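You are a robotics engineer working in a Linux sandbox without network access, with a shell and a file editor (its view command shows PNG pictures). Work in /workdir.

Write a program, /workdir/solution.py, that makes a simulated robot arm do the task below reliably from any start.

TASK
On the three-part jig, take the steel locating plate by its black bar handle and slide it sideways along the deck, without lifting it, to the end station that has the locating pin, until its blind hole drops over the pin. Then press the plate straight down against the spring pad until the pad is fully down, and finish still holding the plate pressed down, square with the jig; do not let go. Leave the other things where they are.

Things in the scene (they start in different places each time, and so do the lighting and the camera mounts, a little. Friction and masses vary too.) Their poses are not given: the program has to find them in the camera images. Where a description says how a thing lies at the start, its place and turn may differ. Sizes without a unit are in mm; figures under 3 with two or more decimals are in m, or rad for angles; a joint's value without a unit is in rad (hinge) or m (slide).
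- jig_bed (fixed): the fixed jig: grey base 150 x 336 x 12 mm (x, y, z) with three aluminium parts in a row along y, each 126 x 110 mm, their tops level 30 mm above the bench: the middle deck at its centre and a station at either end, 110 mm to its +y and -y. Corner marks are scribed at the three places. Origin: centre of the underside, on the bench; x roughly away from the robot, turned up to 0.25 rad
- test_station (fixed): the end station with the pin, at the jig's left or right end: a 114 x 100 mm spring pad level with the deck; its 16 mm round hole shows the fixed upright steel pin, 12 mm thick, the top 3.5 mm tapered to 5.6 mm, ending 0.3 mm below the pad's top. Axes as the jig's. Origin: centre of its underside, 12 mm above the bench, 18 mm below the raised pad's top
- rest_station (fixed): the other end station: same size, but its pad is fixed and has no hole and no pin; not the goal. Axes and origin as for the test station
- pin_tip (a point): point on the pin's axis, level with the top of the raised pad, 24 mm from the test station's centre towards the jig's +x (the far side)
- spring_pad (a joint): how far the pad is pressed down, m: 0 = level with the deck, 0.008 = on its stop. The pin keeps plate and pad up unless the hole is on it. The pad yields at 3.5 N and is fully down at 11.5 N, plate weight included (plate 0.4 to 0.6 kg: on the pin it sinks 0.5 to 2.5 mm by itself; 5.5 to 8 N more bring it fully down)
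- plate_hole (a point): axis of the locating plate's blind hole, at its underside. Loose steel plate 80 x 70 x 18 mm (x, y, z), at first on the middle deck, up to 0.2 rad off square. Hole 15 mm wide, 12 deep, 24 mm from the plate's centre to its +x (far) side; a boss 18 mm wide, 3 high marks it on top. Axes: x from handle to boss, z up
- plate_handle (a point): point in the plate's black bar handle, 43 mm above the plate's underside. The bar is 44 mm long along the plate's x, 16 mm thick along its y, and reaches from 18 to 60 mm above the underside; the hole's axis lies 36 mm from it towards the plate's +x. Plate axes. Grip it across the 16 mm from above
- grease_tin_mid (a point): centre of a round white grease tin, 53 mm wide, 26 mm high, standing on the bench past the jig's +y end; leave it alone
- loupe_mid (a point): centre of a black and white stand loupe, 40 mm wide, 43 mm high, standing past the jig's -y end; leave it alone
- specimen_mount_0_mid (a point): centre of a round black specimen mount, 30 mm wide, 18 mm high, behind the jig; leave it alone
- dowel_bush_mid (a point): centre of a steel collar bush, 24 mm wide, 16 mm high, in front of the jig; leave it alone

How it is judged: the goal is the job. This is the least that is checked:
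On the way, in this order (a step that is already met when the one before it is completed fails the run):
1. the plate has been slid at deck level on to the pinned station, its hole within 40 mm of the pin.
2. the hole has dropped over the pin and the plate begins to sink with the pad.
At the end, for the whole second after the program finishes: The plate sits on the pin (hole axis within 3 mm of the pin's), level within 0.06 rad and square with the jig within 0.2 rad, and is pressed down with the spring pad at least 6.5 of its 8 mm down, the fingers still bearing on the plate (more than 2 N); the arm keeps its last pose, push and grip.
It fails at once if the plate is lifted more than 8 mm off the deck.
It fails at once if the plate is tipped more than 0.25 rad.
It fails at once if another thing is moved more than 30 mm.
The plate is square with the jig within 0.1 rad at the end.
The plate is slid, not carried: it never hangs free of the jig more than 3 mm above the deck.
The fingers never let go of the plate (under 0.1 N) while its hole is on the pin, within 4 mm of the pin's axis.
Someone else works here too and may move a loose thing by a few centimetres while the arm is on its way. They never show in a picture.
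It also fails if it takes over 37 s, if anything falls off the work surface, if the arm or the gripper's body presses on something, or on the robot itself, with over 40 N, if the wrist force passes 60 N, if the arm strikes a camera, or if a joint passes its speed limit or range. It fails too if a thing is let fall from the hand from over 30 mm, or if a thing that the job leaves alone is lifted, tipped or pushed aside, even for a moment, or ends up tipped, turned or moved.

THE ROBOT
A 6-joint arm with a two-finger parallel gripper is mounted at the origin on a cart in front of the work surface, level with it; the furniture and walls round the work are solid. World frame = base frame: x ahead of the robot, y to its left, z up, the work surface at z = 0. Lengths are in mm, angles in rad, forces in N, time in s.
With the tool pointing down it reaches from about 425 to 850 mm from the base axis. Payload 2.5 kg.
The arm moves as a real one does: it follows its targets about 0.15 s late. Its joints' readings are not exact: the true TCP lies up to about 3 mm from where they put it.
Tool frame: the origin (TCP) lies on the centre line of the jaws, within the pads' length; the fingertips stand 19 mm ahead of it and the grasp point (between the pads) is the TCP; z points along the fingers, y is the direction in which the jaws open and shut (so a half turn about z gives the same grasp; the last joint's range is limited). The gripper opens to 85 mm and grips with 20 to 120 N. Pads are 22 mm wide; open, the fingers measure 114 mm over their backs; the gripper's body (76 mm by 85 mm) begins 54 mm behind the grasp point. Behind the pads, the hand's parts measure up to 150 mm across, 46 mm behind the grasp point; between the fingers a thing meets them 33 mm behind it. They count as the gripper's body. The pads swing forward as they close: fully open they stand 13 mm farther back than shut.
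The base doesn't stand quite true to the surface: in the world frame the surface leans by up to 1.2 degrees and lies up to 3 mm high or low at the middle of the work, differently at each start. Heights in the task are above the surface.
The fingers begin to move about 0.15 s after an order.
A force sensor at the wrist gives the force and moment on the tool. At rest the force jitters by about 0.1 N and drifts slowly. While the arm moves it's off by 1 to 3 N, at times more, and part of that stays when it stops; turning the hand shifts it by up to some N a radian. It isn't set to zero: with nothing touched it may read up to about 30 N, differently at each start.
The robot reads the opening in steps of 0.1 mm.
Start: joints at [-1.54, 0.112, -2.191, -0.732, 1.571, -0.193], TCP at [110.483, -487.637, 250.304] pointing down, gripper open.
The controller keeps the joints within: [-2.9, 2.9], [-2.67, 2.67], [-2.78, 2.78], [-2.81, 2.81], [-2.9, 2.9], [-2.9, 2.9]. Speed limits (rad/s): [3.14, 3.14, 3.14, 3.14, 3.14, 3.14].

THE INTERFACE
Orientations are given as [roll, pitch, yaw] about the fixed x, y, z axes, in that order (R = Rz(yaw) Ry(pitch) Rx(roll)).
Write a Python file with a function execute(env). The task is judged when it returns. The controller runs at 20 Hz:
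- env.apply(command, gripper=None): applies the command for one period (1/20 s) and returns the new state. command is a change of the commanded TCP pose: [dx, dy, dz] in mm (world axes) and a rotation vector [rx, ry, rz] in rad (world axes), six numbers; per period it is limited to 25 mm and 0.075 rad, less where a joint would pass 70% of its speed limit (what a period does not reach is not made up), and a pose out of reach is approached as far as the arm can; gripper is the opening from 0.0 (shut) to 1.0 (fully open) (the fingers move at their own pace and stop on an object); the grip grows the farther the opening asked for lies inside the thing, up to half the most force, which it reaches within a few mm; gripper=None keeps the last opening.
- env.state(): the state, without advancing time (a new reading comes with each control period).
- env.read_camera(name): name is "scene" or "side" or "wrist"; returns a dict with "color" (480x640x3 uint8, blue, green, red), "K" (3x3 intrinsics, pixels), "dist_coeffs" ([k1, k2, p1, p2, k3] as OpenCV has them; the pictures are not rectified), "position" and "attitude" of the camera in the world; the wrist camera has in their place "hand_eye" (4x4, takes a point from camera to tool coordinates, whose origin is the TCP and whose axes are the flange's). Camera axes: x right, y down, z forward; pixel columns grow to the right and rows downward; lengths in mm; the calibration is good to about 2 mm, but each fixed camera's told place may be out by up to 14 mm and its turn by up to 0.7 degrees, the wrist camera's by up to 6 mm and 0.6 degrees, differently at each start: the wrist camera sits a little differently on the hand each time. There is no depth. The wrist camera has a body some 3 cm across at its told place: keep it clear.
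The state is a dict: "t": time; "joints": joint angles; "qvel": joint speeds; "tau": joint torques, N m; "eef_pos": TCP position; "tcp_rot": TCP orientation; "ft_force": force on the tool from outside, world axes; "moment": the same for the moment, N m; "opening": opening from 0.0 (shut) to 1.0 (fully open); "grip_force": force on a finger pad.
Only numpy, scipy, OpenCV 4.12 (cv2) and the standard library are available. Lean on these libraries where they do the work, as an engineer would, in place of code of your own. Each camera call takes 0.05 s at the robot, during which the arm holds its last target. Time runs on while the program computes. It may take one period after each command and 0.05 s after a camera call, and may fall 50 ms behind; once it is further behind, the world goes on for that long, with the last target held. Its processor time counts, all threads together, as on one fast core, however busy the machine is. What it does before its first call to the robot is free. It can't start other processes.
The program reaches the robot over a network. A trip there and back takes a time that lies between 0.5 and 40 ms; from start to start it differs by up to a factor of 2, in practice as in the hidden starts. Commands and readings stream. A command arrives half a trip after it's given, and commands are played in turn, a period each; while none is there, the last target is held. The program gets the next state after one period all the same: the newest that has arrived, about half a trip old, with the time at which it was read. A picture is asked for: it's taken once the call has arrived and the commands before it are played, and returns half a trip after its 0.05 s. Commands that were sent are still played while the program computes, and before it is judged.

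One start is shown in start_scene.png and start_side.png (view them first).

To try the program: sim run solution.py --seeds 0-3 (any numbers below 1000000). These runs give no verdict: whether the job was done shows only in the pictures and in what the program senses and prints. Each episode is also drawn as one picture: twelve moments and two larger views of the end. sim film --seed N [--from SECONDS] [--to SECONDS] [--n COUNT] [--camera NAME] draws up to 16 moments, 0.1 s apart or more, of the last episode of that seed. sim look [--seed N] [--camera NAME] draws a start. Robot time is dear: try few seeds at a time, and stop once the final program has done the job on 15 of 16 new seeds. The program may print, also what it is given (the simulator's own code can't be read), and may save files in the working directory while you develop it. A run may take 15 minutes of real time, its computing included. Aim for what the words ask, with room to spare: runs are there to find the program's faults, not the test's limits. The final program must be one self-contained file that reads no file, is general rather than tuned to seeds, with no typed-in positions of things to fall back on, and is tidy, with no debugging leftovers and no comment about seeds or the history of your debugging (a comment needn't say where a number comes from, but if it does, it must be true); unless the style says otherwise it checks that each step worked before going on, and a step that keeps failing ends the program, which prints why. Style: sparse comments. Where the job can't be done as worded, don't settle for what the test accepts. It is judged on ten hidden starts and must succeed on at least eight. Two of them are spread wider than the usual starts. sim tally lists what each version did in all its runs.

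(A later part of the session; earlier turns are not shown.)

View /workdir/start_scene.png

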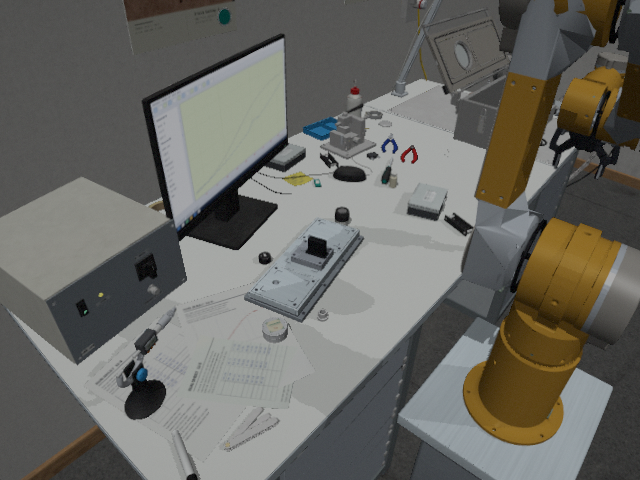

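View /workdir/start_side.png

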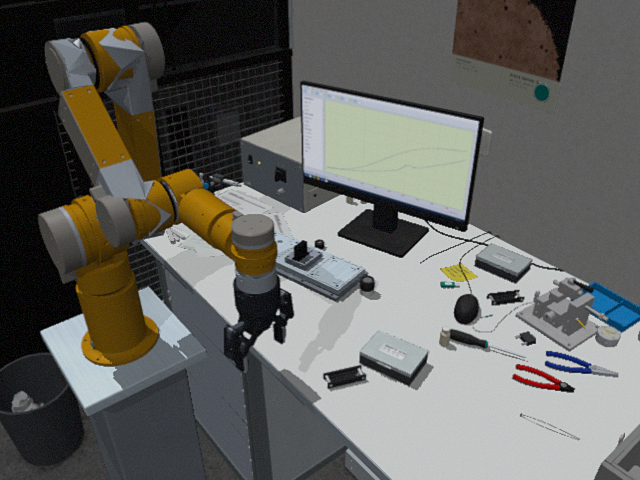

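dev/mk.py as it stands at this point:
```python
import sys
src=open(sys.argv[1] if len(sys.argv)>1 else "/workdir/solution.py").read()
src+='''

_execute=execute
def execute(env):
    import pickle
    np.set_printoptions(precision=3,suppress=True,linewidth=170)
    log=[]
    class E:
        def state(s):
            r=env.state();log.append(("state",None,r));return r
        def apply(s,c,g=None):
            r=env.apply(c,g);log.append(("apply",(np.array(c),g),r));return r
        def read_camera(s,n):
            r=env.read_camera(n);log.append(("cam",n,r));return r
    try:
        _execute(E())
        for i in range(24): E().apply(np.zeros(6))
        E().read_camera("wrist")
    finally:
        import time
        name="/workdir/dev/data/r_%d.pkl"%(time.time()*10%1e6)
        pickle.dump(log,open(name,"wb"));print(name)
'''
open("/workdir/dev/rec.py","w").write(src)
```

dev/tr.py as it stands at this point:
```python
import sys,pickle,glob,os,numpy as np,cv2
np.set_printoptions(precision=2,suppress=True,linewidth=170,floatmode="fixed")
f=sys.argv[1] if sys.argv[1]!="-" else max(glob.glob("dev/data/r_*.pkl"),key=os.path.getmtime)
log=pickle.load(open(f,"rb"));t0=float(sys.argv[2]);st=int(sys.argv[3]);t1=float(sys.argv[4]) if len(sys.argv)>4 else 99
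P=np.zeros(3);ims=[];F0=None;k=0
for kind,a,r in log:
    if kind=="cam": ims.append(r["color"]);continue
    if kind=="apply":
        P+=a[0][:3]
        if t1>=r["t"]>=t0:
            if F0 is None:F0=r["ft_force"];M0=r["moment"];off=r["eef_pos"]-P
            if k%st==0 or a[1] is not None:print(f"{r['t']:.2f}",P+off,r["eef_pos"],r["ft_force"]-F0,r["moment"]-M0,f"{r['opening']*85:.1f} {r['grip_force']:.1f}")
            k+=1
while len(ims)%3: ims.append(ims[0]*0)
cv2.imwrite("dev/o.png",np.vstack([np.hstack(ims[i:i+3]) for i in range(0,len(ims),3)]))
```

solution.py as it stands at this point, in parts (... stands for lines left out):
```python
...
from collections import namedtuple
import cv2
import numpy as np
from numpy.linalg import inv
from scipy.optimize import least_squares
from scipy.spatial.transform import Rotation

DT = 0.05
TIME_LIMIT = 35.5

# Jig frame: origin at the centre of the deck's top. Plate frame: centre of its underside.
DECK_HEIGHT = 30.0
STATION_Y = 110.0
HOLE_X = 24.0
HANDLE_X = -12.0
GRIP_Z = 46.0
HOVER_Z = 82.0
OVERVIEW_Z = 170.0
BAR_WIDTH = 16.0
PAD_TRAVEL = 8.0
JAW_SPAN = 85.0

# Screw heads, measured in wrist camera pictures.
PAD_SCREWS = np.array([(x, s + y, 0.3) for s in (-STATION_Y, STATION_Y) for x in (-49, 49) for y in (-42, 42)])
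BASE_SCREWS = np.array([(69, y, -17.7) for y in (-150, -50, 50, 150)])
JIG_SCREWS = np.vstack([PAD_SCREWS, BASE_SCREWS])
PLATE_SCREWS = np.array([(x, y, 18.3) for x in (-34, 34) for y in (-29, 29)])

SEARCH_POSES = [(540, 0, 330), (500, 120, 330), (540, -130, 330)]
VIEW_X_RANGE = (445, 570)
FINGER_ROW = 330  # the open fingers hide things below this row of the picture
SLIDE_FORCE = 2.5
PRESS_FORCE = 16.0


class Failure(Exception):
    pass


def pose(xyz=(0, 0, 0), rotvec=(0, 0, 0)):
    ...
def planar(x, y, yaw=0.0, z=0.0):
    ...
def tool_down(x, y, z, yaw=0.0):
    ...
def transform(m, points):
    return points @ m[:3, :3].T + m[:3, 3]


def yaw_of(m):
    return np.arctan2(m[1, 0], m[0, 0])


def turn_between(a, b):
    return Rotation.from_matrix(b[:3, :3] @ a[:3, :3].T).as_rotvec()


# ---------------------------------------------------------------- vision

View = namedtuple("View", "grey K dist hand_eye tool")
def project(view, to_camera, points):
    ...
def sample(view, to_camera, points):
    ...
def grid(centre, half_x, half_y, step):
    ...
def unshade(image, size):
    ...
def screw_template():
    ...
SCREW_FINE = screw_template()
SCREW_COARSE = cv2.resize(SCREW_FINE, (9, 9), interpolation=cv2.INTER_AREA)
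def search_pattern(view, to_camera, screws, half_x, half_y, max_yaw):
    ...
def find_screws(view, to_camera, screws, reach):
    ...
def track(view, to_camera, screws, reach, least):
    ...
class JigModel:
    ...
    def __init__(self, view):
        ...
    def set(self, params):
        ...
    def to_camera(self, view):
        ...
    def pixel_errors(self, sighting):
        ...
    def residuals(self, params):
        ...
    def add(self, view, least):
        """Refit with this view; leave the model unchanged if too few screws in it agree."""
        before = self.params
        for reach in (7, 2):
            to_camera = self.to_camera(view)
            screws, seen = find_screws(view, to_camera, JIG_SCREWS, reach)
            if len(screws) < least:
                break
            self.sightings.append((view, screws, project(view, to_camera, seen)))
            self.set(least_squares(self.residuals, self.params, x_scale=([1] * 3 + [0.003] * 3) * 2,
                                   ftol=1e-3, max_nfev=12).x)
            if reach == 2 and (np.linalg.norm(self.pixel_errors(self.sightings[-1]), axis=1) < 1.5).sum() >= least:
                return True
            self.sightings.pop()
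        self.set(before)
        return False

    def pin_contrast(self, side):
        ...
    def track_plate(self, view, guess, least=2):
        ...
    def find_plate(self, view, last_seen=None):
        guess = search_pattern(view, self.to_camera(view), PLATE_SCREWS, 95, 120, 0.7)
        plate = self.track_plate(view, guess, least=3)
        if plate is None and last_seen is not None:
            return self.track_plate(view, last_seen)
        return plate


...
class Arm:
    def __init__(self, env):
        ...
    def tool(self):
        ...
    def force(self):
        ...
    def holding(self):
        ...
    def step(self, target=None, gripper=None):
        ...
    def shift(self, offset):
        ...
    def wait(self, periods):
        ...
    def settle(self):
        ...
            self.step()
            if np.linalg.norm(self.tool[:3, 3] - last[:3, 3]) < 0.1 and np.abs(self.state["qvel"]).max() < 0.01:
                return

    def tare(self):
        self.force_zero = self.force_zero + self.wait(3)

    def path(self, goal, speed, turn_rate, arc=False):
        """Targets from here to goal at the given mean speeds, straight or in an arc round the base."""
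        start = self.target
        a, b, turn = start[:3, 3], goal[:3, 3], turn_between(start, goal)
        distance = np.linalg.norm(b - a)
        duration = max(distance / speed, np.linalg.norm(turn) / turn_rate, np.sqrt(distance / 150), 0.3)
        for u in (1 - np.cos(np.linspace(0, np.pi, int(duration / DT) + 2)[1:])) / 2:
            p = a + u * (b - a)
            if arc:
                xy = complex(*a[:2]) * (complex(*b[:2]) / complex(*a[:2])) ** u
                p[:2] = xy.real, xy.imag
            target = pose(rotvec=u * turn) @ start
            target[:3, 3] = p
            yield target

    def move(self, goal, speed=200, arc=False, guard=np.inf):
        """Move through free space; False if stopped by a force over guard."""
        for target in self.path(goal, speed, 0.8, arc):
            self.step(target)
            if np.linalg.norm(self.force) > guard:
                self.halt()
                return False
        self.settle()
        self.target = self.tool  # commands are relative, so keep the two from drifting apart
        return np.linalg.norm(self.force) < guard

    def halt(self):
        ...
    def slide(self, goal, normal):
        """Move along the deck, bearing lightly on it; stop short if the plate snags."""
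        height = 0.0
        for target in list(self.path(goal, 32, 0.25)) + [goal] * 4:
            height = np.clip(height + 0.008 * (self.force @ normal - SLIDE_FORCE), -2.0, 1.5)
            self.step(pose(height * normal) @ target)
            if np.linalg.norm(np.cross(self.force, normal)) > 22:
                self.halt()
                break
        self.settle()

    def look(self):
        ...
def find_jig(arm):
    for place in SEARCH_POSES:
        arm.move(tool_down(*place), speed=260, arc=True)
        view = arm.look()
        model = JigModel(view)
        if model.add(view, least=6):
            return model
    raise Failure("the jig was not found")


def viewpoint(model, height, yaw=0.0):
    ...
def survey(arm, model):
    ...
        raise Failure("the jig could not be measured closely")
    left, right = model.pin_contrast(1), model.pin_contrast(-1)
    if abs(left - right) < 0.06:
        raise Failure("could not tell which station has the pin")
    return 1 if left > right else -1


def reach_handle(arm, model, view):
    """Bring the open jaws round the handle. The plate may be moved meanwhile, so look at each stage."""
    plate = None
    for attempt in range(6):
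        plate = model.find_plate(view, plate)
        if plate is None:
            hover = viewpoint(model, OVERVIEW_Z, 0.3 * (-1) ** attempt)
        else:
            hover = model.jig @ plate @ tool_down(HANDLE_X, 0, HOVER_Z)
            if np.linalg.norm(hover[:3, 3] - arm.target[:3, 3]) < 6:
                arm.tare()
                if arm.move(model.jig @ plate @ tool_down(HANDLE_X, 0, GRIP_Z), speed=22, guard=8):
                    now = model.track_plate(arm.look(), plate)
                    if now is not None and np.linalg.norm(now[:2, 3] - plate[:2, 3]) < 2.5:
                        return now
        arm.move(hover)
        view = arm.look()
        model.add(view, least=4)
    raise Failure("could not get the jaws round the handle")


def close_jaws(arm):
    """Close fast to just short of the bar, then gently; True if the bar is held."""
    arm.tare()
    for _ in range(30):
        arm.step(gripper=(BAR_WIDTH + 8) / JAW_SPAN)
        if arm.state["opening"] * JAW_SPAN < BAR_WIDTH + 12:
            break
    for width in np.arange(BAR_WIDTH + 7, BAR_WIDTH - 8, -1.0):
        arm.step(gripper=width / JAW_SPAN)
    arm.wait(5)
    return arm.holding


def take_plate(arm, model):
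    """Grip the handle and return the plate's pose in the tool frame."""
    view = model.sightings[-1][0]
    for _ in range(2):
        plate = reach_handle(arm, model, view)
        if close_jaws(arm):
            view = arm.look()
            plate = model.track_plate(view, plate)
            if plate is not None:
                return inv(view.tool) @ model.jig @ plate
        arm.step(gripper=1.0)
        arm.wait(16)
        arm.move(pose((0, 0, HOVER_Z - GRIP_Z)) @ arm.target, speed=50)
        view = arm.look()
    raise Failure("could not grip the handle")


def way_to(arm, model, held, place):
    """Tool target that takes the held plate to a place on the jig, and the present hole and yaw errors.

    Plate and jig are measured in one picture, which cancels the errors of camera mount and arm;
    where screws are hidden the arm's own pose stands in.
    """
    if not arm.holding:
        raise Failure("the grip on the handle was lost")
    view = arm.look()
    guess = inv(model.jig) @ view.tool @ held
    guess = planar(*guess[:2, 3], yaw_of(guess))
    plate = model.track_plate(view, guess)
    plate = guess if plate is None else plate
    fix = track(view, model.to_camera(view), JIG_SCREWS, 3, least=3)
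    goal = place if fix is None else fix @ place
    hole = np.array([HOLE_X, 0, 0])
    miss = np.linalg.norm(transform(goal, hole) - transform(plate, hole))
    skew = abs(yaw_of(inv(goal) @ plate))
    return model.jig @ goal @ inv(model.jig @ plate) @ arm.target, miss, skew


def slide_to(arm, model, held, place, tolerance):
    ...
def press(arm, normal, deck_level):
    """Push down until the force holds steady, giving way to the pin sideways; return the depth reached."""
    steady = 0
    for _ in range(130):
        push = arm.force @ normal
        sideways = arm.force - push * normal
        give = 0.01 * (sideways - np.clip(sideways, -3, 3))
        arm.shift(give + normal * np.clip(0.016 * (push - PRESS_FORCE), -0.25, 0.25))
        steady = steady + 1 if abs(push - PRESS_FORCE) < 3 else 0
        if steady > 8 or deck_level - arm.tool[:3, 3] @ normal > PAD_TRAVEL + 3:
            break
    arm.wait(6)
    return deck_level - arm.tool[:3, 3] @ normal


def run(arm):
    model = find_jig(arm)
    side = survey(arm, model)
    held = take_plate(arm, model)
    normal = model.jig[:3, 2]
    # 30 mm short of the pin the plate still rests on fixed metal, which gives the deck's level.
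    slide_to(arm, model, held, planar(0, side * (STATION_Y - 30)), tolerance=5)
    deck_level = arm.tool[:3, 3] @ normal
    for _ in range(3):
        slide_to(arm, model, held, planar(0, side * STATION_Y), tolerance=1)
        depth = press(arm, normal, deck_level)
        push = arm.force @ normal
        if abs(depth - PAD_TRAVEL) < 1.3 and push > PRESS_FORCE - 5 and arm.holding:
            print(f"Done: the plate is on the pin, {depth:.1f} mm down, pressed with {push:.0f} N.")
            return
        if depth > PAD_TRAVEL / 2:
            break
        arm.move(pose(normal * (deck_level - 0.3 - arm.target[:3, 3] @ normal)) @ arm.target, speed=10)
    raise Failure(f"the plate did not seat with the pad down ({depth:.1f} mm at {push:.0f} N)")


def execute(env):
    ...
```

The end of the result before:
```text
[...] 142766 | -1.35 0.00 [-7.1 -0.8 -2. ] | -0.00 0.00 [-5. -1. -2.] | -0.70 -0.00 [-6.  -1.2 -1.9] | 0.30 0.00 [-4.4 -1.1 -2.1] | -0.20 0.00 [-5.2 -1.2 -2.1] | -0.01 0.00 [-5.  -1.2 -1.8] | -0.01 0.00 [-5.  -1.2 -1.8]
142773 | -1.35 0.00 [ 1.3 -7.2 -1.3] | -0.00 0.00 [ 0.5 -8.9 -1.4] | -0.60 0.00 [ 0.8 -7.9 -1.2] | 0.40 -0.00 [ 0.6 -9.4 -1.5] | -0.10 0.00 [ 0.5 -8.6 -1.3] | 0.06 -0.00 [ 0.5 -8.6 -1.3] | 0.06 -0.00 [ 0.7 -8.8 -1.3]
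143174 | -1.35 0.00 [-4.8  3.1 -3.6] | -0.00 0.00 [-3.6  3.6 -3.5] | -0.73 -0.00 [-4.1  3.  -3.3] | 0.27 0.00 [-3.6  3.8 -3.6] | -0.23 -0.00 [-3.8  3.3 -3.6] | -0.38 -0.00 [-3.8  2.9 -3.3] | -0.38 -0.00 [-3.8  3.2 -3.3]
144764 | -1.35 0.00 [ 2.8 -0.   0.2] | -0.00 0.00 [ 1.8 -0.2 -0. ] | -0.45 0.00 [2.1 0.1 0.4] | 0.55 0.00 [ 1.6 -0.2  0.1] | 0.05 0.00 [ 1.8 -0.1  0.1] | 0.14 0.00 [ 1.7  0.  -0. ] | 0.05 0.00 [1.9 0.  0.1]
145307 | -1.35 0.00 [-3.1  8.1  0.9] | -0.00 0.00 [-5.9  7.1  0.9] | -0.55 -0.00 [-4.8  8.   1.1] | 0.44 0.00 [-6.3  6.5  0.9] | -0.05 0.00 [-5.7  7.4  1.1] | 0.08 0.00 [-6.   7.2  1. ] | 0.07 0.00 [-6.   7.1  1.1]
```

```bash
cd /workdir; cp solution.py dev/v8.py; python3 - <<'E'
s=open("solution.py").read()
def rep(a,b):
    global s
    assert s.count(a)==1,a
    s=s.replace(a,b)
rep("VIEW_X_RANGE = (445, 570)\n","VIEW_X_RANGE = (445, 570)\nWRIST_LIMIT = 2.82\nTURN_RATE = 0.8\n")
rep('''
SEARCH_POSES''','''BAR_POINTS = np.array([(HANDLE_X + x, y, z) for x in range(-20, 21, 4) for y in (-4, 0, 4) for z in (20, 38, 56)])

SEARCH_POSES''')
rep('''def turn_between''','''def flatten(m):
    return planar(*m[:2, 3], yaw_of(m))


def turn_between''')
rep('''        guess = search_pattern(view, self.to_camera(view), PLATE_SCREWS, 95, 120, 0.7)
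        plate = self.track_plate(view, guess, least=3)
        if plate is None and last_seen is not None:
            return self.track_plate(view, last_seen)
        return plate
''','''        to_camera = self.to_camera(view)
        plate = self.track_plate(view, search_pattern(view, to_camera, PLATE_SCREWS, 95, 120, np.pi / 2), least=3)
        if plate is None:
            return None if last_seen is None else self.track_plate(view, last_seen)
        # The screws look the same after a half turn; the black bar tells which way round the plate lies.
        return min(plate, plate @ planar(0, 0, np.pi),
                   key=lambda p: np.log(sample(view, to_camera @ p, BAR_POINTS[None]) + 1).mean())
''')
rep('''    def path(self, goal, speed, turn_rate, arc=False):
        """Targets from here to goal at the given mean speeds, straight or in an arc round the base."""
        start = self.target
        a, b, turn = start[:3, 3], goal[:3, 3], turn_between(start, goal)
        distance = np.linalg.norm(b - a)
        duration = max(distance / speed, np.linalg.norm(turn) / turn_rate, np.sqrt(distance / 150), 0.3)
''','''    def wrist_after(self, goal, turn):
        """The last joint's angle once the tool, pointing down, has gone to goal with this turn."""
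        swing = np.angle(complex(*goal[:2, 3]) / complex(*self.target[:2, 3]))
        return self.state["joints"][5] + swing - turn[2]

    def turn_to(self, goal):
        """The turn to goal: the long way round if the short way would wind up the last joint."""
        turn = turn_between(self.target, goal)
        if abs(self.wrist_after(goal, turn)) > np.pi + 0.1:
            turn *= 1 - 2 * np.pi / np.linalg.norm(turn)
        return turn

    def path(self, goal, speed, arc=False):
        """Targets from here to goal at the given mean speed, straight or in an arc round the base."""
        start = self.target
        a, b, turn = start[:3, 3], goal[:3, 3], self.turn_to(goal)
        distance = np.linalg.norm(b - a)
        duration = max(distance / speed, np.linalg.norm(turn) / TURN_RATE, np.sqrt(distance / 150), 0.3)
''')
rep("self.path(goal, speed, 0.8, arc)","self.path(goal, speed, arc)")
rep("self.path(goal, 32, 0.25)","self.path(goal, 32)")
rep('''        height = 0.0
''','''        height, start = 0.0, self.force
''')
rep("np.cross(self.force, normal)","np.cross(self.force - start, normal)")
rep('''def reach_handle(''','''def over_handle(arm, model, plate, height):
    """Tool pose over the handle, camera on the boss's side, as square to the bar as the last joint allows.

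    The closing jaws turn the plate by whatever angle is left.
    """
    tool = model.jig @ plate @ tool_down(HANDLE_X, 0, height)
    wrist = arm.wrist_after(tool, arm.turn_to(tool))
    excess = wrist - np.clip(wrist, -WRIST_LIMIT, WRIST_LIMIT)
    return model.jig @ plate @ tool_down(HANDLE_X, 0, height, excess)


def reach_handle(''')
rep("hover = model.jig @ plate @ tool_down(HANDLE_X, 0, HOVER_Z)","hover = over_handle(arm, model, plate, HOVER_Z)")
rep("arm.move(model.jig @ plate @ tool_down(HANDLE_X, 0, GRIP_Z), speed","arm.move(over_handle(arm, model, plate, GRIP_Z), speed")
rep("                        return now\n","                        return\n")
rep("(BAR_WIDTH + 8) / JAW_SPAN","(BAR_WIDTH + 11) / JAW_SPAN")
rep("< BAR_WIDTH + 12","< BAR_WIDTH + 15")
rep("np.arange(BAR_WIDTH + 7, BAR","np.arange(BAR_WIDTH + 10, BAR")
rep('''        plate = reach_handle(arm, model, view)
        if close_jaws(arm):
            view = arm.look()
            plate = model.track_plate(view, plate)
''','''        reach_handle(arm, model, view)
        if close_jaws(arm):
            view = arm.look()
            plate = model.track_plate(view, flatten(inv(model.jig) @ view.tool @ inv(tool_down(HANDLE_X, 0, GRIP_Z))))
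''')
rep('''    guess = inv(model.jig) @ view.tool @ held
    guess = planar(*guess[:2, 3], yaw_of(guess))
''','''    guess = flatten(inv(model.jig) @ view.tool @ held)
''')
rep('''    steady = 0
    for''','''    steady, start = 0, arm.wait(2)
    for''')
rep("sideways = arm.force - push * normal","sideways = np.cross(normal, np.cross(arm.force - start, normal))")
rep('''    # 30 mm short''','''    if abs(yaw_of(inv(model.jig) @ arm.tool @ held)) > 0.5:
        slide_to(arm, model, held, planar(0, 0), tolerance=5)  # turn it round on the middle deck
    # 30 mm short''')
open("solution.py","w").write(s)
E
cat > dev/off6.py <<'E'
import sys,pickle,glob,numpy as np,cv2
sys.path.insert(0,"/workdir");from solution import *
for f in sorted(glob.glob("dev/data/r_*.pkl")):
    log=pickle.load(open(f,"rb"))
    V=[View(cv2.cvtColor(r["color"],6).astype("f4"),r["K"],r["dist_coeffs"],r["hand_eye"],pose(log[i+1][2]["eef_pos"],Rotation.from_euler("xyz",log[i+1][2]["tcp_rot"]).as_rotvec())) for i,(k,a,r) in enumerate(log[:-1]) if k=="cam"]
    m=JigModel(V[0]);[m.add(v,5) for v in V[:5]];o=[]
    for v in V[:6]:
        p=m.find_plate(v)
        if p is None:o.append("None");continue
        k=lambda p:np.log(sample(v,m.to_camera(v)@p,BAR_POINTS[None])+1).mean()
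        o.append("%5.2f/%.2f"%(yaw_of(p),k(p@planar(0,0,np.pi))-k(p)))
    print(f[-10:],*o)
E
python3 dev/mk.py; sim run dev/rec.py --seeds 1008; python3 dev/off6.py;  python3 dev/tr.py - 13.5 3 23
```

View /workdir/dev/o.png

```text
seed 1008: ran (32.38 s)
  peaks (forces smoothed over 0.04 s; joint_speed as a share of its limit): {'wrist_N': 17.46, 'joint_speed': 0.4}
  printed:
    Done: the plate is on the pin, 8.1 mm down, pressed with 16 N.
    /workdir/dev/data/r_153111.pkl
seed 1008 drawn, picture: /workdir/pics/film_31_1008.png
1 run
140895.pkl  0.09/0.55  0.09/0.58  0.10/0.71  0.09/0.59  0.09/0.67  0.09/0.49
142094.pkl -0.03/0.51 -0.03/0.64 -0.03/0.49 -0.03/0.48 -0.03/0.58 -0.03/0.51
142102.pkl -0.08/0.38 -0.08/0.42 -0.08/0.49 -0.08/0.47 -0.08/0.63 -0.08/0.54
142753.pkl  0.13/0.72  0.13/0.72  0.13/0.20  0.13/0.61  0.13/0.49  0.13/0.40
142760.pkl  0.13/0.40  0.12/0.67  0.13/0.56  0.13/0.63  0.13/0.55  0.13/0.45
142766.pkl  0.20/0.44  0.20/0.59  0.20/0.55  0.19/0.54  0.19/0.48  0.19/0.45
142773.pkl  0.16/0.61  0.16/0.77  0.16/0.29  0.16/0.53  0.16/0.49  0.16/0.43
143174.pkl -0.14/0.67 -0.15/0.71 -0.15/0.63 -0.15/0.54 -0.14/0.50 -0.14/0.45
144764.pkl  0.09/0.74  0.09/0.50  0.10/0.48  0.10/0.45  0.10/0.40  0.09/0.44
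145307.pkl  0.13/0.55  0.13/0.70  0.13/0.63  0.13/0.60  0.13/0.62  0.13/0.56
153111.pkl -3.11/0.62 -3.11/0.77 -3.11/0.84 -3.11/0.73 -3.11/0.66 -3.11/0.59
13.51 [575.34  -7.91  87.51] [575.34  -7.91  87.51] [0.00 0.00 0.00] [0.00 0.00 0.00] 85.0 0.0
13.66 [575.36  -7.96  84.66] [575.10  -7.99  83.33] [0.09 0.24 0.31] [-0.00  0.00  0.00] 85.0 0.0
13.81 [575.37  -7.99  83.06] [574.90  -8.00  80.16] [ 0.52  0.24 -0.03] [-0.00 -0.00  0.00] 85.0 0.0
13.96 [575.37  -7.99  82.75] [575.27  -8.11  78.62] [ 0.21 -0.21  0.19] [-0.00  0.00  0.00] 85.0 0.0
14.11 [575.37  -7.99  82.75] [575.42  -8.16  78.18] [0.34 0.17 0.12] [-0.01 -0.00 -0.00] 85.0 0.0
14.36 [575.37  -7.99  82.75] [575.53  -8.14  78.22] [0.26 0.16 0.17] [-0.01 -0.00 -0.00] 85.0 0.0
14.51 [575.37  -7.99  82.75] [575.51  -8.17  78.15] [0.33 0.19 0.15] [-0.01  0.01 -0.00] 85.0 0.0
14.56 [575.37  -7.99  82.75] [575.51  -8.15  78.16] [0.30 0.13 0.18] [-0.01 -0.00  0.01] 85.0 0.0
14.61 [575.37  -7.99  82.75] [575.52  -8.17  78.17] [0.36 0.17 0.10] [-0.00  0.00  0.01] 85.0 0.0
14.66 [575.37  -7.99  82.75] [575.53  -8.17  78.17] [0.30 0.20 0.17] [-0.00 -0.01  0.00] 84.5 0.0
14.71 [575.37  -7.99  82.75] [575.53  -8.17  78.16] [0.42 0.20 0.13] [-0.00 -0.01  0.01] 78.4 0.0
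14.76 [575.37  -7.99  82.75] [575.51  -8.15  78.15] [0.40 0.28 0.18] [-0.00  0.00  0.00] 71.7 0.0
14.81 [575.37  -7.99  82.75] [575.52  -8.15  78.16] [0.37 0.16 0.14] [ 0.00  0.00 -0.00] 64.8 0.0
14.86 [575.37  -7.99  82.75] [575.53  -8.16  78.17] [0.32 0.26 0.17] [ 0.00  0.00 -0.00] 57.5 0.0
14.91 [575.37  -7.99  82.75] [575.52  -8.15  78.15] [0.38 0.14 0.29] [-0.00  0.00  0.01] 50.1 0.0
14.96 [575.37  -7.99  82.75] [575.51  -8.16  78.15] [0.35 0.23 0.27] [-0.00 -0.00 -0.00] 42.4 0.0
15.01 [575.37  -7.99  82.75] [575.52  -8.15  78.15] [0.38 0.14 0.24] [-0.00  0.01  0.01] 34.7 0.0
15.06 [575.37  -7.99  82.75] [575.51  -8.17  78.14] [0.26 0.28 0.11] [-0.01 -0.00  0.00] 27.7 0.0
15.11 [575.37  -7.99  82.75] [575.52  -8.17  78.15] [0.28 0.23 0.19] [-0.01  0.00 -0.00] 27.1 0.0
15.16 [575.37  -7.99  82.75] [575.52  -8.15  78.15] [0.31 0.24 0.23] [ 0.00 -0.00 -0.00] 27.1 0.0
15.21 [575.37  -7.99  82.75] [575.51  -8.17  78.15] [0.34 0.14 0.21] [-0.00 -0.00 -0.00] 27.1 0.0
15.26 [575.37  -7.99  82.75] [575.52  -8.16  78.16] [0.32 0.15 0.24] [-0.00 -0.00  0.00] 26.5 0.0
15.31 [575.37  -7.99  82.75] [575.53  -8.16  78.17] [0.32 0.22 0.24] [-0.01 -0.00  0.00] 25.6 0.0
15.36 [575.37  -7.99  82.75] [575.53  -8.16  78.16] [0.34 0.26 0.16] [-0.00  0.00 -0.00] 24.6 0.0
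15.41 [575.37  -7.99  82.75] [575.52  -8.16  78.15] [0.36 0.21 0.16] [-0.00 -0.00  0.00] 23.5 0.0
15.46 [575.37  -7.99  82.75] [575.52  -8.17  78.16] [0.30 0.15 0.11] [ 0.00 -0.00  0.00] 22.6 0.0
15.51 [575.37  -7.99  82.75] [575.51  -8.16  78.15] [0.26 0.21 0.19] [-0.01  0.00 -0.00] 21.5 0.0
15.56 [575.37  -7.99  82.75] [575.52  -8.16  78.16] [0.32 0.23 0.12] [-0.00  0.00 -0.00] 20.6 0.0
15.61 [575.37  -7.99  82.75] [575.53  -8.15  78.17] [0.29 0.20 0.15] [-0.00 -0.00 -0.00] 19.6 0.0
15.66 [575.37  -7.99  82.75] [575.52  -8.16  78.15] [0.32 0.18 0.19] [-0.00 -0.00  0.00] 18.5 0.0
15.71 [575.37  -7.99  82.75] [575.53  -8.16  78.17] [0.26 0.30 0.10] [-0.00  0.00  0.00] 17.6 0.0
15.76 [575.37  -7.99  82.75] [575.52  -8.16  78.16] [0.25 0.22 0.13] [-0.01  0.01  0.00] 16.6 0.0
15.81 [575.37  -7.99  82.75] [575.57  -8.20  78.21] [-0.83 -0.53  2.75] [0.06 0.21 0.08] 15.8 15.0
15.86 [575.37  -7.99  82.75] [575.63  -8.15  78.29] [-1.09  0.11  3.33] [0.09 0.27 0.01] 15.4 47.5
15.91 [575.37  -7.99  82.75] [575.64  -8.15  78.30] [-0.09 -0.12  2.18] [0.06 0.11 0.02] 15.2 58.4
15.96 [575.37  -7.99  82.75] [575.64  -8.15  78.30] [-0.37 -0.09  2.04] [0.08 0.16 0.01] 15.2 58.3
16.01 [575.37  -7.99  82.75] [575.65  -8.14  78.32] [-0.15 -0.16  1.69] [0.08 0.13 0.02] 15.2 58.3
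16.16 [575.37  -7.99  82.75] [575.64  -8.14  78.30] [-0.12 -0.13  1.57] [0.07 0.13 0.02] 15.2 58.3
16.50 [575.37  -7.99  82.75] [575.63  -8.16  78.30] [-0.14 -0.19  1.54] [0.07 0.14 0.01] 15.2 58.3
16.65 [575.32  -8.01  82.72] [575.63  -8.15  78.30] [-0.17 -0.11  1.58] [0.08 0.14 0.02] 15.2 58.3
16.80 [575.17  -8.07  82.69] [575.66  -8.06  78.29] [0.46 0.62 1.04] [ 0.12  0.04 -0.03] 15.2 58.3
16.95 [574.91  -8.16  82.65] [575.67  -8.09  78.30] [0.44 0.51 0.56] [ 0.17  0.05 -0.04] 15.2 58.3
17.10 [574.55  -8.29  82.57] [575.67  -8.25  78.30] [ 0.53  0.98 -0.25] [ 0.20  0.02 -0.04] 15.2 58.3
17.25 [574.10  -8.44  82.49] [575.47  -8.39  78.31] [ 1.02  1.14 -0.26] [ 0.23  0.04 -0.06] 15.2 58.3
17.40 [573.56  -8.63  82.42] [575.18  -8.53  78.30] [0.84 1.17 1.77] [ 0.27  0.05 -0.08] 15.2 58.5
17.55 [572.95  -8.85  82.40] [574.85  -8.70  78.31] [0.85 2.14 3.09] [ 0.32  0.08 -0.10] 15.2 58.6
17.70 [572.26  -9.10  82.40] [574.45  -8.82  78.29] [0.74 2.10 3.93] [ 0.38  0.14 -0.13] 15.2 58.8
17.85 [571.51  -9.36  82.43] [574.01  -9.02  78.30] [0.84 2.32 6.40] [ 0.45  0.20 -0.16] 15.2 59.1
18.00 [570.71  -9.65  82.50] [573.34  -9.26  78.28] [0.92 2.39 7.05] [ 0.45  0.19 -0.18] 15.2 59.0
18.15 [569.88  -9.94  82.57] [572.47  -9.54  78.26] [-0.95  2.76  5.97] [ 0.45  0.18 -0.19] 15.2 59.0
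18.30 [569.02 -10.25  82.61] [571.59  -9.83  78.25] [0.83 2.80 5.52] [ 0.46  0.17 -0.20] 15.2 59.0
18.45 [568.15 -10.56  82.66] [570.68 -10.08  78.23] [-0.66  3.28  5.28] [ 0.50  0.16 -0.20] 15.2 59.0
18.60 [567.27 -10.87  82.69] [569.77 -10.32  78.22] [-0.96  2.59  5.71] [ 0.53  0.16 -0.21] 15.2 59.0
18.75 [566.41 -11.17  82.74] [568.85 -10.62  78.20] [-0.43  3.13  4.15] [ 0.51  0.16 -0.21] 15.2 59.0
18.90 [565.58 -11.47  82.75] [567.93 -10.92  78.17] [-0.54  4.79  3.55] [ 0.49  0.17 -0.20] 15.2 59.0
19.05 [564.78 -11.75  82.75] [567.07 -11.27  78.17] [-0.96  3.85  3.81] [ 0.43  0.14 -0.19] 15.2 59.0
19.20 [564.04 -12.02  82.76] [566.26 -11.69  78.16] [-1.15  2.28  4.38] [ 0.34  0.09 -0.17] 15.2 59.0
19.35 [563.35 -12.26  82.78] [565.49 -11.95  78.14] [-1.11  2.49  4.50] [ 0.35  0.07 -0.15] 15.2 58.9
19.50 [562.73 -12.48  82.80] [564.77 -12.18  78.13] [-1.45  2.02  2.93] [ 0.36  0.06 -0.13] 15.2 58.9
19.65 [562.19 -12.67  82.79] [564.12 -12.39  78.12] [-1.58  1.98  3.07] [ 0.38  0.07 -0.12] 15.2 58.9
19.80 [561.74 -12.83  82.81] [563.55 -12.56  78.09] [-1.14  1.97  4.16] [ 0.39  0.08 -0.10] 15.2 58.9
19.95 [561.38 -12.96  82.83] [563.07 -12.70  78.11] [-1.05  1.78  3.78] [ 0.40  0.08 -0.09] 15.2 58.9
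20.10 [561.12 -13.05  82.85] [562.66 -12.81  78.07] [-1.42  2.06  4.00] [ 0.41  0.08 -0.07] 15.2 58.8
20.25 [560.96 -13.11  82.87] [562.37 -12.87  78.08] [-1.64  1.46  3.68] [ 0.42  0.08 -0.06] 15.2 58.8
20.40 [560.91 -13.13  82.88] [561.95 -12.99  78.08] [-1.33  1.17  2.62] [ 0.34 -0.03 -0.06] 15.2 58.8
20.55 [560.91 -13.13  82.88] [561.33 -13.22  78.07] [-1.41  0.99  2.03] [ 0.32 -0.03 -0.05] 15.2 58.6
20.70 [560.91 -13.13  82.88] [561.07 -13.31  78.07] [-1.37  0.87  1.11] [ 0.27 -0.04 -0.05] 15.2 58.6
20.85 [560.91 -13.13  82.88] [560.97 -13.35  78.09] [-1.45  0.85  0.33] [ 0.25 -0.04 -0.04] 15.2 58.6
21.18 [560.93 -13.20  82.85] [560.87 -13.36  78.08] [-1.39  0.71 -0.69] [ 0.22 -0.05 -0.04] 15.2 58.4
21.33 [561.19 -14.30  82.76] [560.85 -13.37  78.08] [-1.53  0.73 -0.77] [ 0.20 -0.05 -0.04] 15.2 58.3
21.48 [561.76 -16.69  82.67] [560.80 -13.98  78.06] [-2.24  1.35 -0.00] [ 0.37  0.13 -0.03] 15.2 58.4
21.63 [562.62 -20.29  82.56] [561.20 -16.41  78.08] [-2.49  1.24 -3.07] [ 0.16  0.08 -0.02] 15.2 58.3
21.78 [563.74 -24.96  82.37] [562.20 -19.97  78.11] [-2.42  0.81 -4.38] [ 0.08  0.02 -0.02] 15.2 58.4
21.93 [565.08 -30.56  82.18] [563.67 -24.47  78.09] [-2.68  1.25 -2.87] [ 0.17  0.08 -0.02] 15.2 58.5
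22.08 [566.59 -36.89  82.03] [565.22 -29.88  78.04] [-2.91  1.10 -0.54] [ 0.26  0.15 -0.02] 15.2 58.8
22.23 [568.23 -43.75  81.91] [566.84 -35.91  77.95] [-3.19  1.36  0.32] [ 0.36  0.21 -0.03] 15.2 59.0
22.38 [569.93 -50.88  81.81] [568.54 -42.62  77.89] [-2.74  1.86  1.85] [ 0.45  0.28 -0.03] 15.2 59.2
22.53 [571.64 -58.06  81.75] [570.26 -49.68  77.81] [-2.57  2.23  3.25] [ 0.54  0.34 -0.03] 15.2 59.5
22.68 [573.30 -65.03  81.73] [571.96 -56.83  77.73] [-2.78  1.85  5.39] [ 0.61  0.38 -0.03] 15.2 59.6
22.83 [574.86 -71.56  81.76] [573.60 -63.87  77.67] [-2.43  1.81  5.10] [ 0.62  0.38 -0.03] 15.2 59.7
22.98 [576.26 -77.43  81.78] [575.14 -70.51  77.65] [-2.67  1.68  5.63] [ 0.60  0.37 -0.03] 15.2 59.7
```

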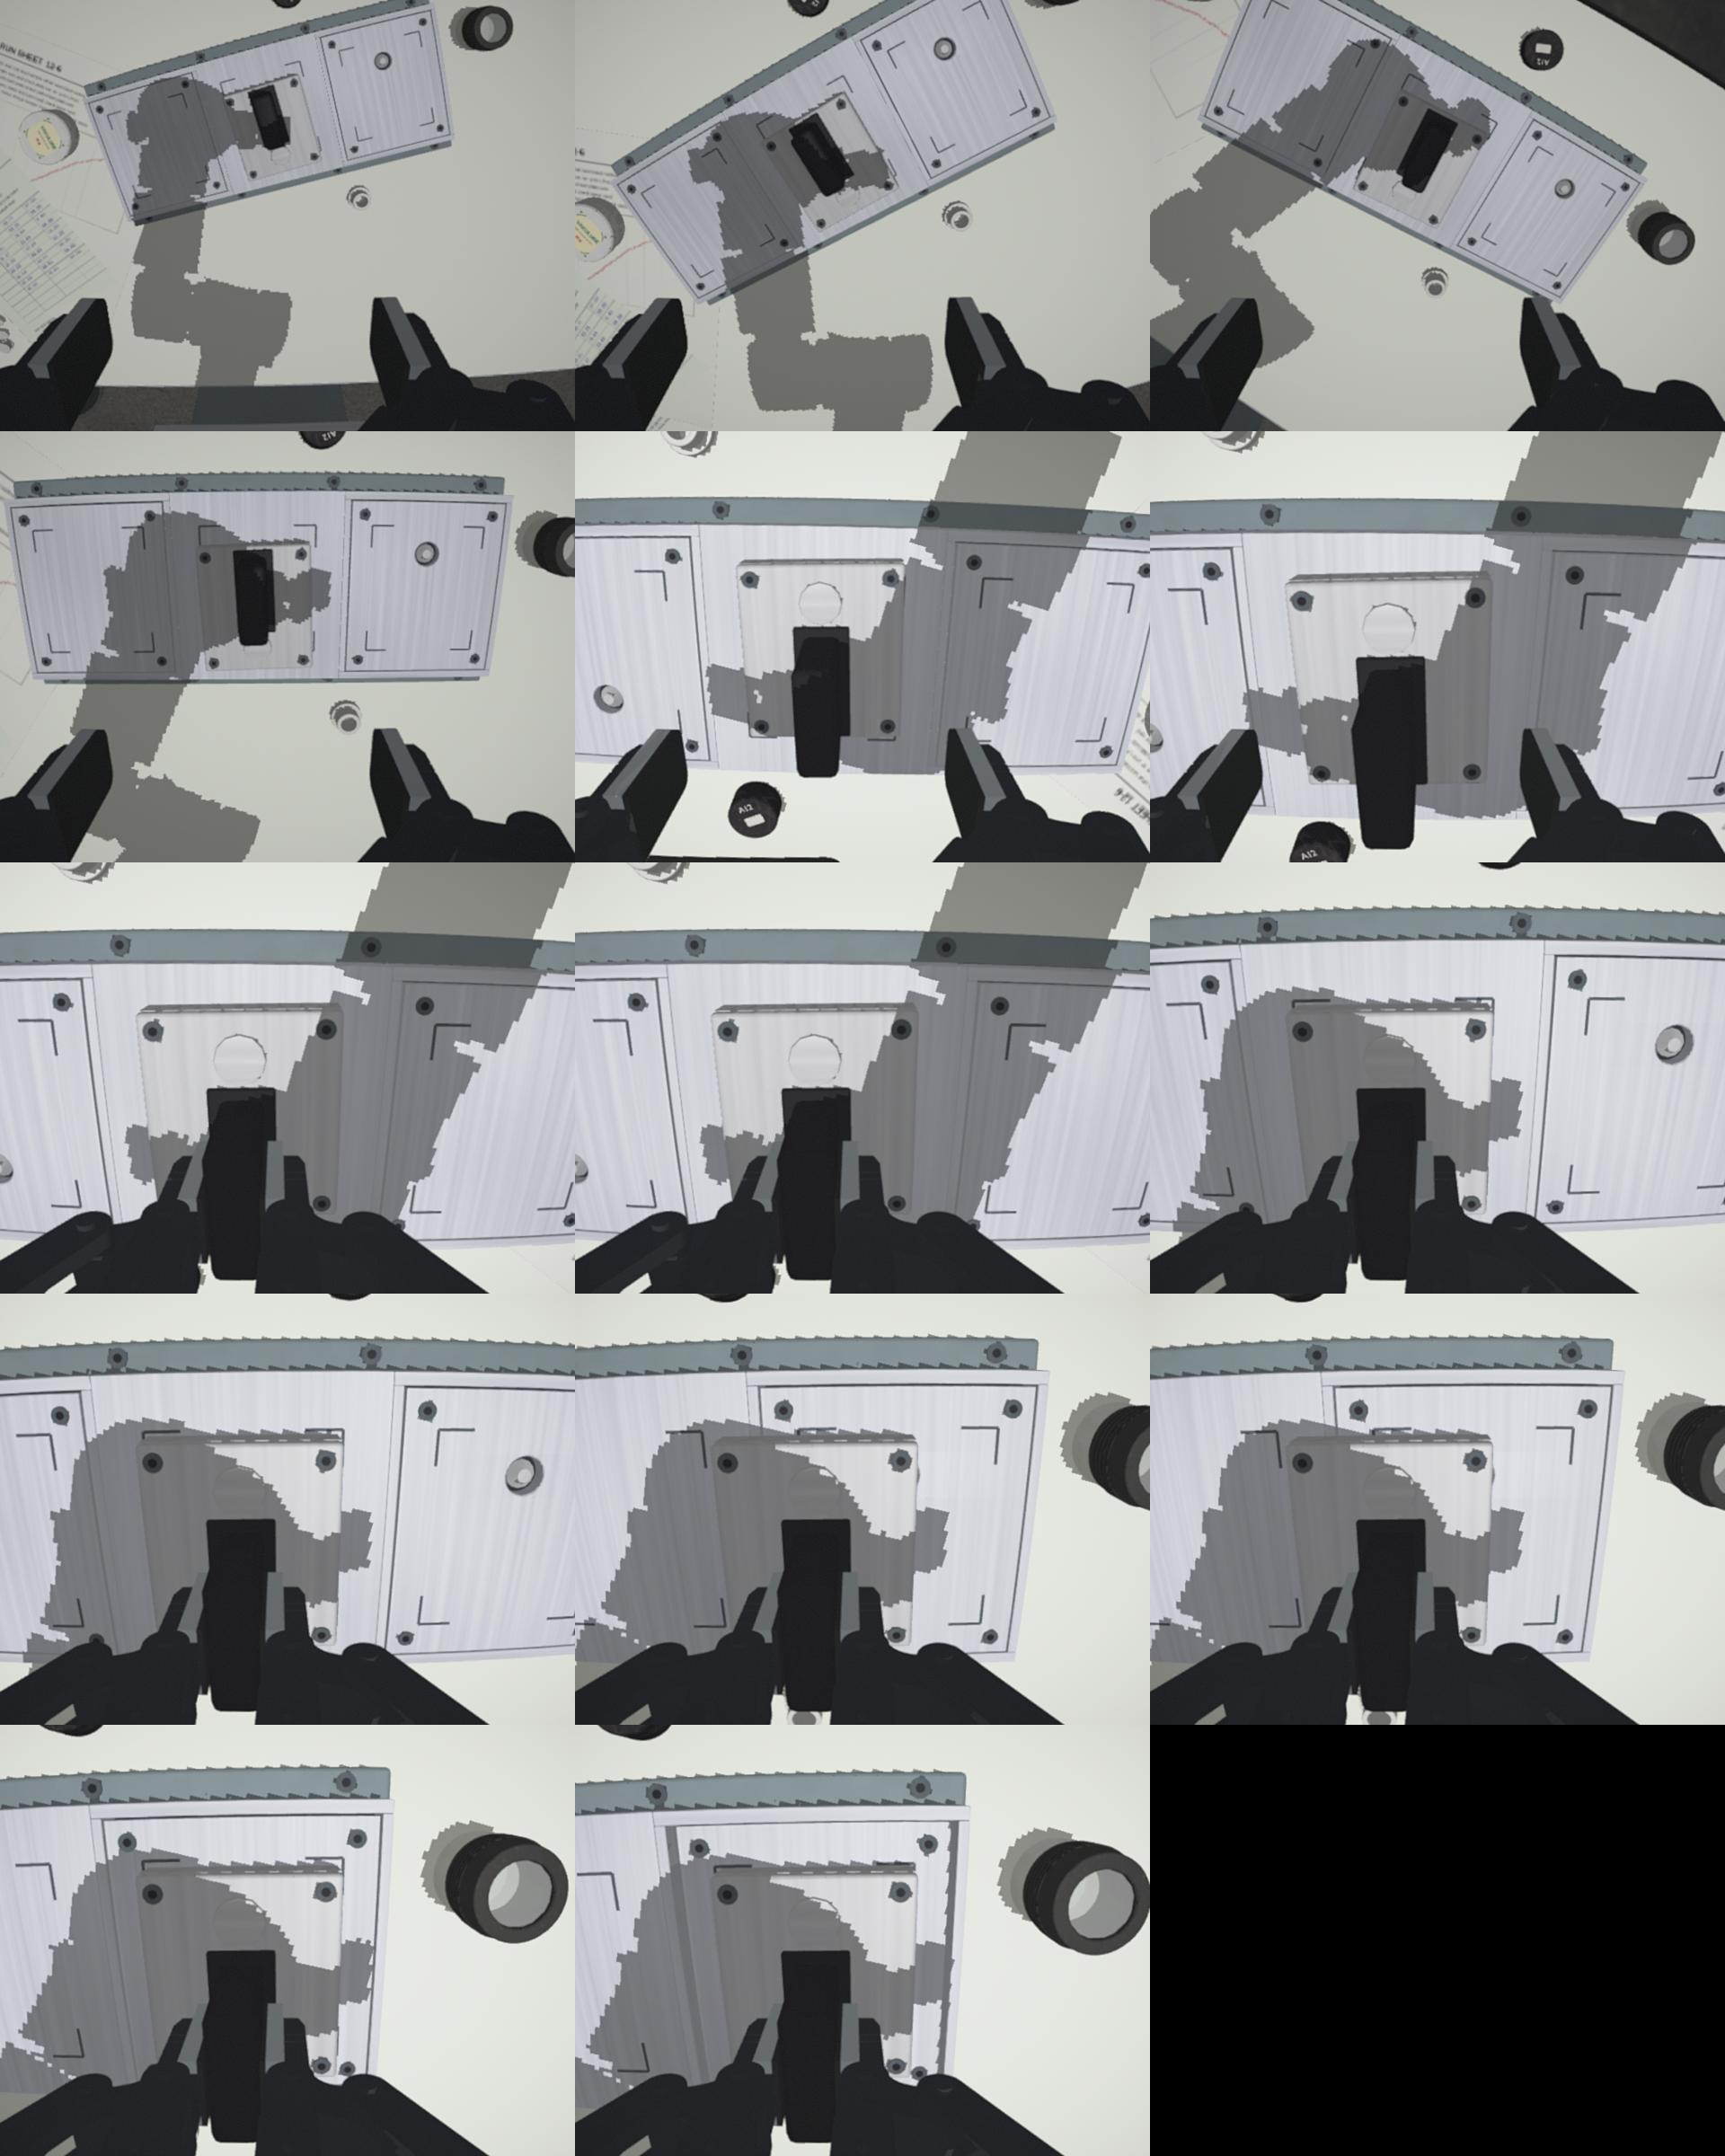

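```bash
cd /workdir; sed -i 's/^TURN_RATE = 0.8/TURN_RATE = 0.92/; s/^TIME_LIMIT = 35.5/TIME_LIMIT = 36.0/' solution.py; cp solution.py dev/ic.py; cat >> dev/ic.py <<'E'

_oh=over_handle
def over_handle(arm,model,plate,h):
    r=_oh(arm,model,plate,h)
    print("%.1f"%arm.state["t"],"h",h,"plate",plate[:2,3],"%.2f"%yaw_of(plate),"excess %.3f"%yaw_of(inv(model.jig@plate)@r),"q6 %.3f"%arm.state["joints"][5],model.jig[:3,3]);return r
_w=way_to
def way_to(arm,model,held,place):
    r=_w(arm,model,held,place);print("%.1f"%arm.state["t"],"miss %.2f skew %.3f"%r[1:],arm.force,held[:3,3],"%.3f"%yaw_of(held),"q6 %.3f"%arm.state["joints"][5]);return r
E
python3 dev/mk.py dev/ic.py; sim run dev/rec.py --seeds 2021,2025,2037,2062
```

```text
seed 2021: ran (29.8 s)
  peaks (forces smoothed over 0.04 s; joint_speed as a share of its limit): {'wrist_N': 17.15, 'joint_speed': 0.46}
  printed:
    7.3 h 82.0 plate [6.927 3.366] -3.12 excess 0.174 q6 -0.133 [444.002  -0.004  28.572]
    11.0 h 82.0 plate [6.652 3.261] -3.12 excess 0.183 q6 2.831 [443.688  -0.063  28.777]
    11.1 h 46.0 plate [6.652 3.261] -3.12 excess 0.183 q6 2.831 [443.688  -0.063  28.777]
    15.3 miss 39.51 skew 2.939 [-0.622  0.086  1.989] [11.166  0.158 46.321] 0.000 q6 2.819
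    19.1 miss 1.29 skew 0.002 [0.172 1.385 5.727] [11.166  0.158 46.321] 0.000 q6 -0.137
    19.2 miss 79.98 skew 0.002 [0.318 1.424 5.711] [11.166  0.158 46.321] 0.000 q6 -0.137
    22.3 miss 1.48 skew 0.000 [-1.659  2.748 -0.109] [11.166  0.158 46.321] 0.000 q6 -0.323
    22.4 miss 30.56 skew 0.000 [-1.599  2.69  -0.085] [11.166  0.158 46.321] 0.000 q6 -0.323
    24.0 miss 0.52 skew 0.003 [-1.752  2.473 -0.697] [11.166  0.158 46.321] 0.000 q6 -0.390
    Done: the plate is on the pin, 8.1 mm down, pressed with 16 N.
    /workdir/dev/data/r_153887.pkl
seed 2025: ran (31.03 s)
  peaks (forces smoothed over 0.04 s; joint_speed as a share of its limit): {'wrist_N': 17.95, 'joint_speed': 0.46}
  printed:
    7.8 h 82.0 plate [-0.125  3.872] -3.05 excess -0.000 q6 -0.265 [555.473  57.078  32.134]
    11.6 h 82.0 plate [-0.061  3.858] -3.04 excess -0.000 q6 2.807 [555.212  56.652  31.052]
    11.7 h 46.0 plate [-0.061  3.858] -3.04 excess -0.000 q6 2.807 [555.212  56.652  31.052]
    16.1 miss 47.92 skew 3.025 [-0.55  -0.287  1.721] [12.521  0.771 46.526] -0.019 q6 2.803
    19.9 miss 0.68 skew 0.004 [-2.631  1.467  0.348] [12.521  0.771 46.526] -0.019 q6 -0.241
    20.1 miss 80.22 skew 0.004 [-2.707  1.316  0.204] [12.521  0.771 46.526] -0.019 q6 -0.241
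    23.2 miss 0.81 skew 0.001 [-4.196  3.531  5.224] [12.521  0.771 46.526] -0.019 q6 -0.386
    23.4 miss 30.30 skew 0.001 [-4.227  3.578  5.216] [12.521  0.771 46.526] -0.019 q6 -0.386
    24.9 miss 0.43 skew 0.001 [-4.363  1.576 -1.622] [12.521  0.771 46.526] -0.019 q6 -0.436
    Done: the plate is on the pin, 8.0 mm down, pressed with 16 N.
    /workdir/dev/data/r_153909.pkl
seed 2037: ran (31.23 s)
  peaks (forces smoothed over 0.04 s; joint_speed as a share of its limit): {'wrist_N': 17.28, 'joint_speed': 0.46}
  printed:
    7.9 h 82.0 plate [-5.818 -3.081] 3.08 excess -0.129 q6 0.154 [574.82   86.342  30.661]
    11.6 h 82.0 plate [-5.897 -3.21 ] 3.08 excess -0.125 q6 -2.812 [574.51   85.909  28.922]
    11.7 h 46.0 plate [-5.897 -3.21 ] 3.08 excess -0.124 q6 -2.813 [574.51   85.909  28.922]
    16.1 miss 52.39 skew 2.973 [-0.808 -0.377  1.736] [11.622  0.028 46.527] -0.012 q6 -2.821
    19.9 miss 0.46 skew 0.005 [ 1.646 -2.228  0.071] [11.622  0.028 46.527] -0.012 q6 0.164
    20.1 miss 79.80 skew 0.006 [ 1.73  -2.124 -0.385] [11.622  0.028 46.527] -0.012 q6 0.164
    23.2 miss 0.62 skew 0.002 [ 0.786 -3.558  4.583] [11.622  0.028 46.527] -0.012 q6 0.306
    23.4 miss 30.36 skew 0.002 [ 0.859 -3.553  4.537] [11.622  0.028 46.527] -0.012 q6 0.306
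    25.0 miss 0.31 skew 0.002 [ 0.356 -1.442 -1.615] [11.622  0.028 46.527] -0.012 q6 0.356
    Done: the plate is on the pin, 8.1 mm down, pressed with 16 N.
    /workdir/dev/data/r_153887.pkl
seed 2062: ran (31.53 s)
  peaks (forces smoothed over 0.04 s; joint_speed as a share of its limit): {'wrist_N': 16.69, 'joint_speed': 0.46}
  printed:
    7.8 h 82.0 plate [ 4.189 -8.799] 3.13 excess 0.036 q6 -0.279 [447.072 -31.072  29.794]
    11.6 h 82.0 plate [ 3.94  -8.869] 3.13 excess 0.045 q6 2.831 [446.765 -31.341  30.24 ]
    11.8 h 46.0 plate [ 3.94  -8.869] 3.13 excess 0.045 q6 2.831 [446.765 -31.341  30.24 ]
    15.9 miss 44.64 skew 3.091 [-0.476  0.243  1.964] [12.07   0.83  46.355] -0.012 q6 2.819
    19.9 miss 1.11 skew 0.006 [ 2.799 -0.211  5.9  ] [12.07   0.83  46.355] -0.012 q6 -0.268
    20.0 miss 79.69 skew 0.005 [ 2.838 -0.151  5.934] [12.07   0.83  46.355] -0.012 q6 -0.268
    23.1 miss 2.59 skew 0.008 [1.343 3.186 5.991] [12.07   0.83  46.355] -0.012 q6 -0.448
    23.2 miss 32.40 skew 0.008 [1.301 3.161 5.838] [12.07   0.83  46.355] -0.012 q6 -0.448
    24.9 miss 1.44 skew 0.004 [ 1.094  1.28  -3.508] [12.07   0.83  46.355] -0.012 q6 -0.502
    25.7 miss 0.70 skew 0.001 [ 1.343  0.979 -4.372] [12.07   0.83  46.355] -0.012 q6 -0.503
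    Done: the plate is on the pin, 8.0 mm down, pressed with 16 N.
    /workdir/dev/data/r_153894.pkl
seed 2021 drawn, picture: /workdir/pics/film_35_2021.png
seed 2025 drawn, picture: /workdir/pics/film_35_2025.png
seed 2037 drawn, picture: /workdir/pics/film_35_2037.png
seed 2062 drawn, picture: /workdir/pics/film_35_2062.png
4 run
```

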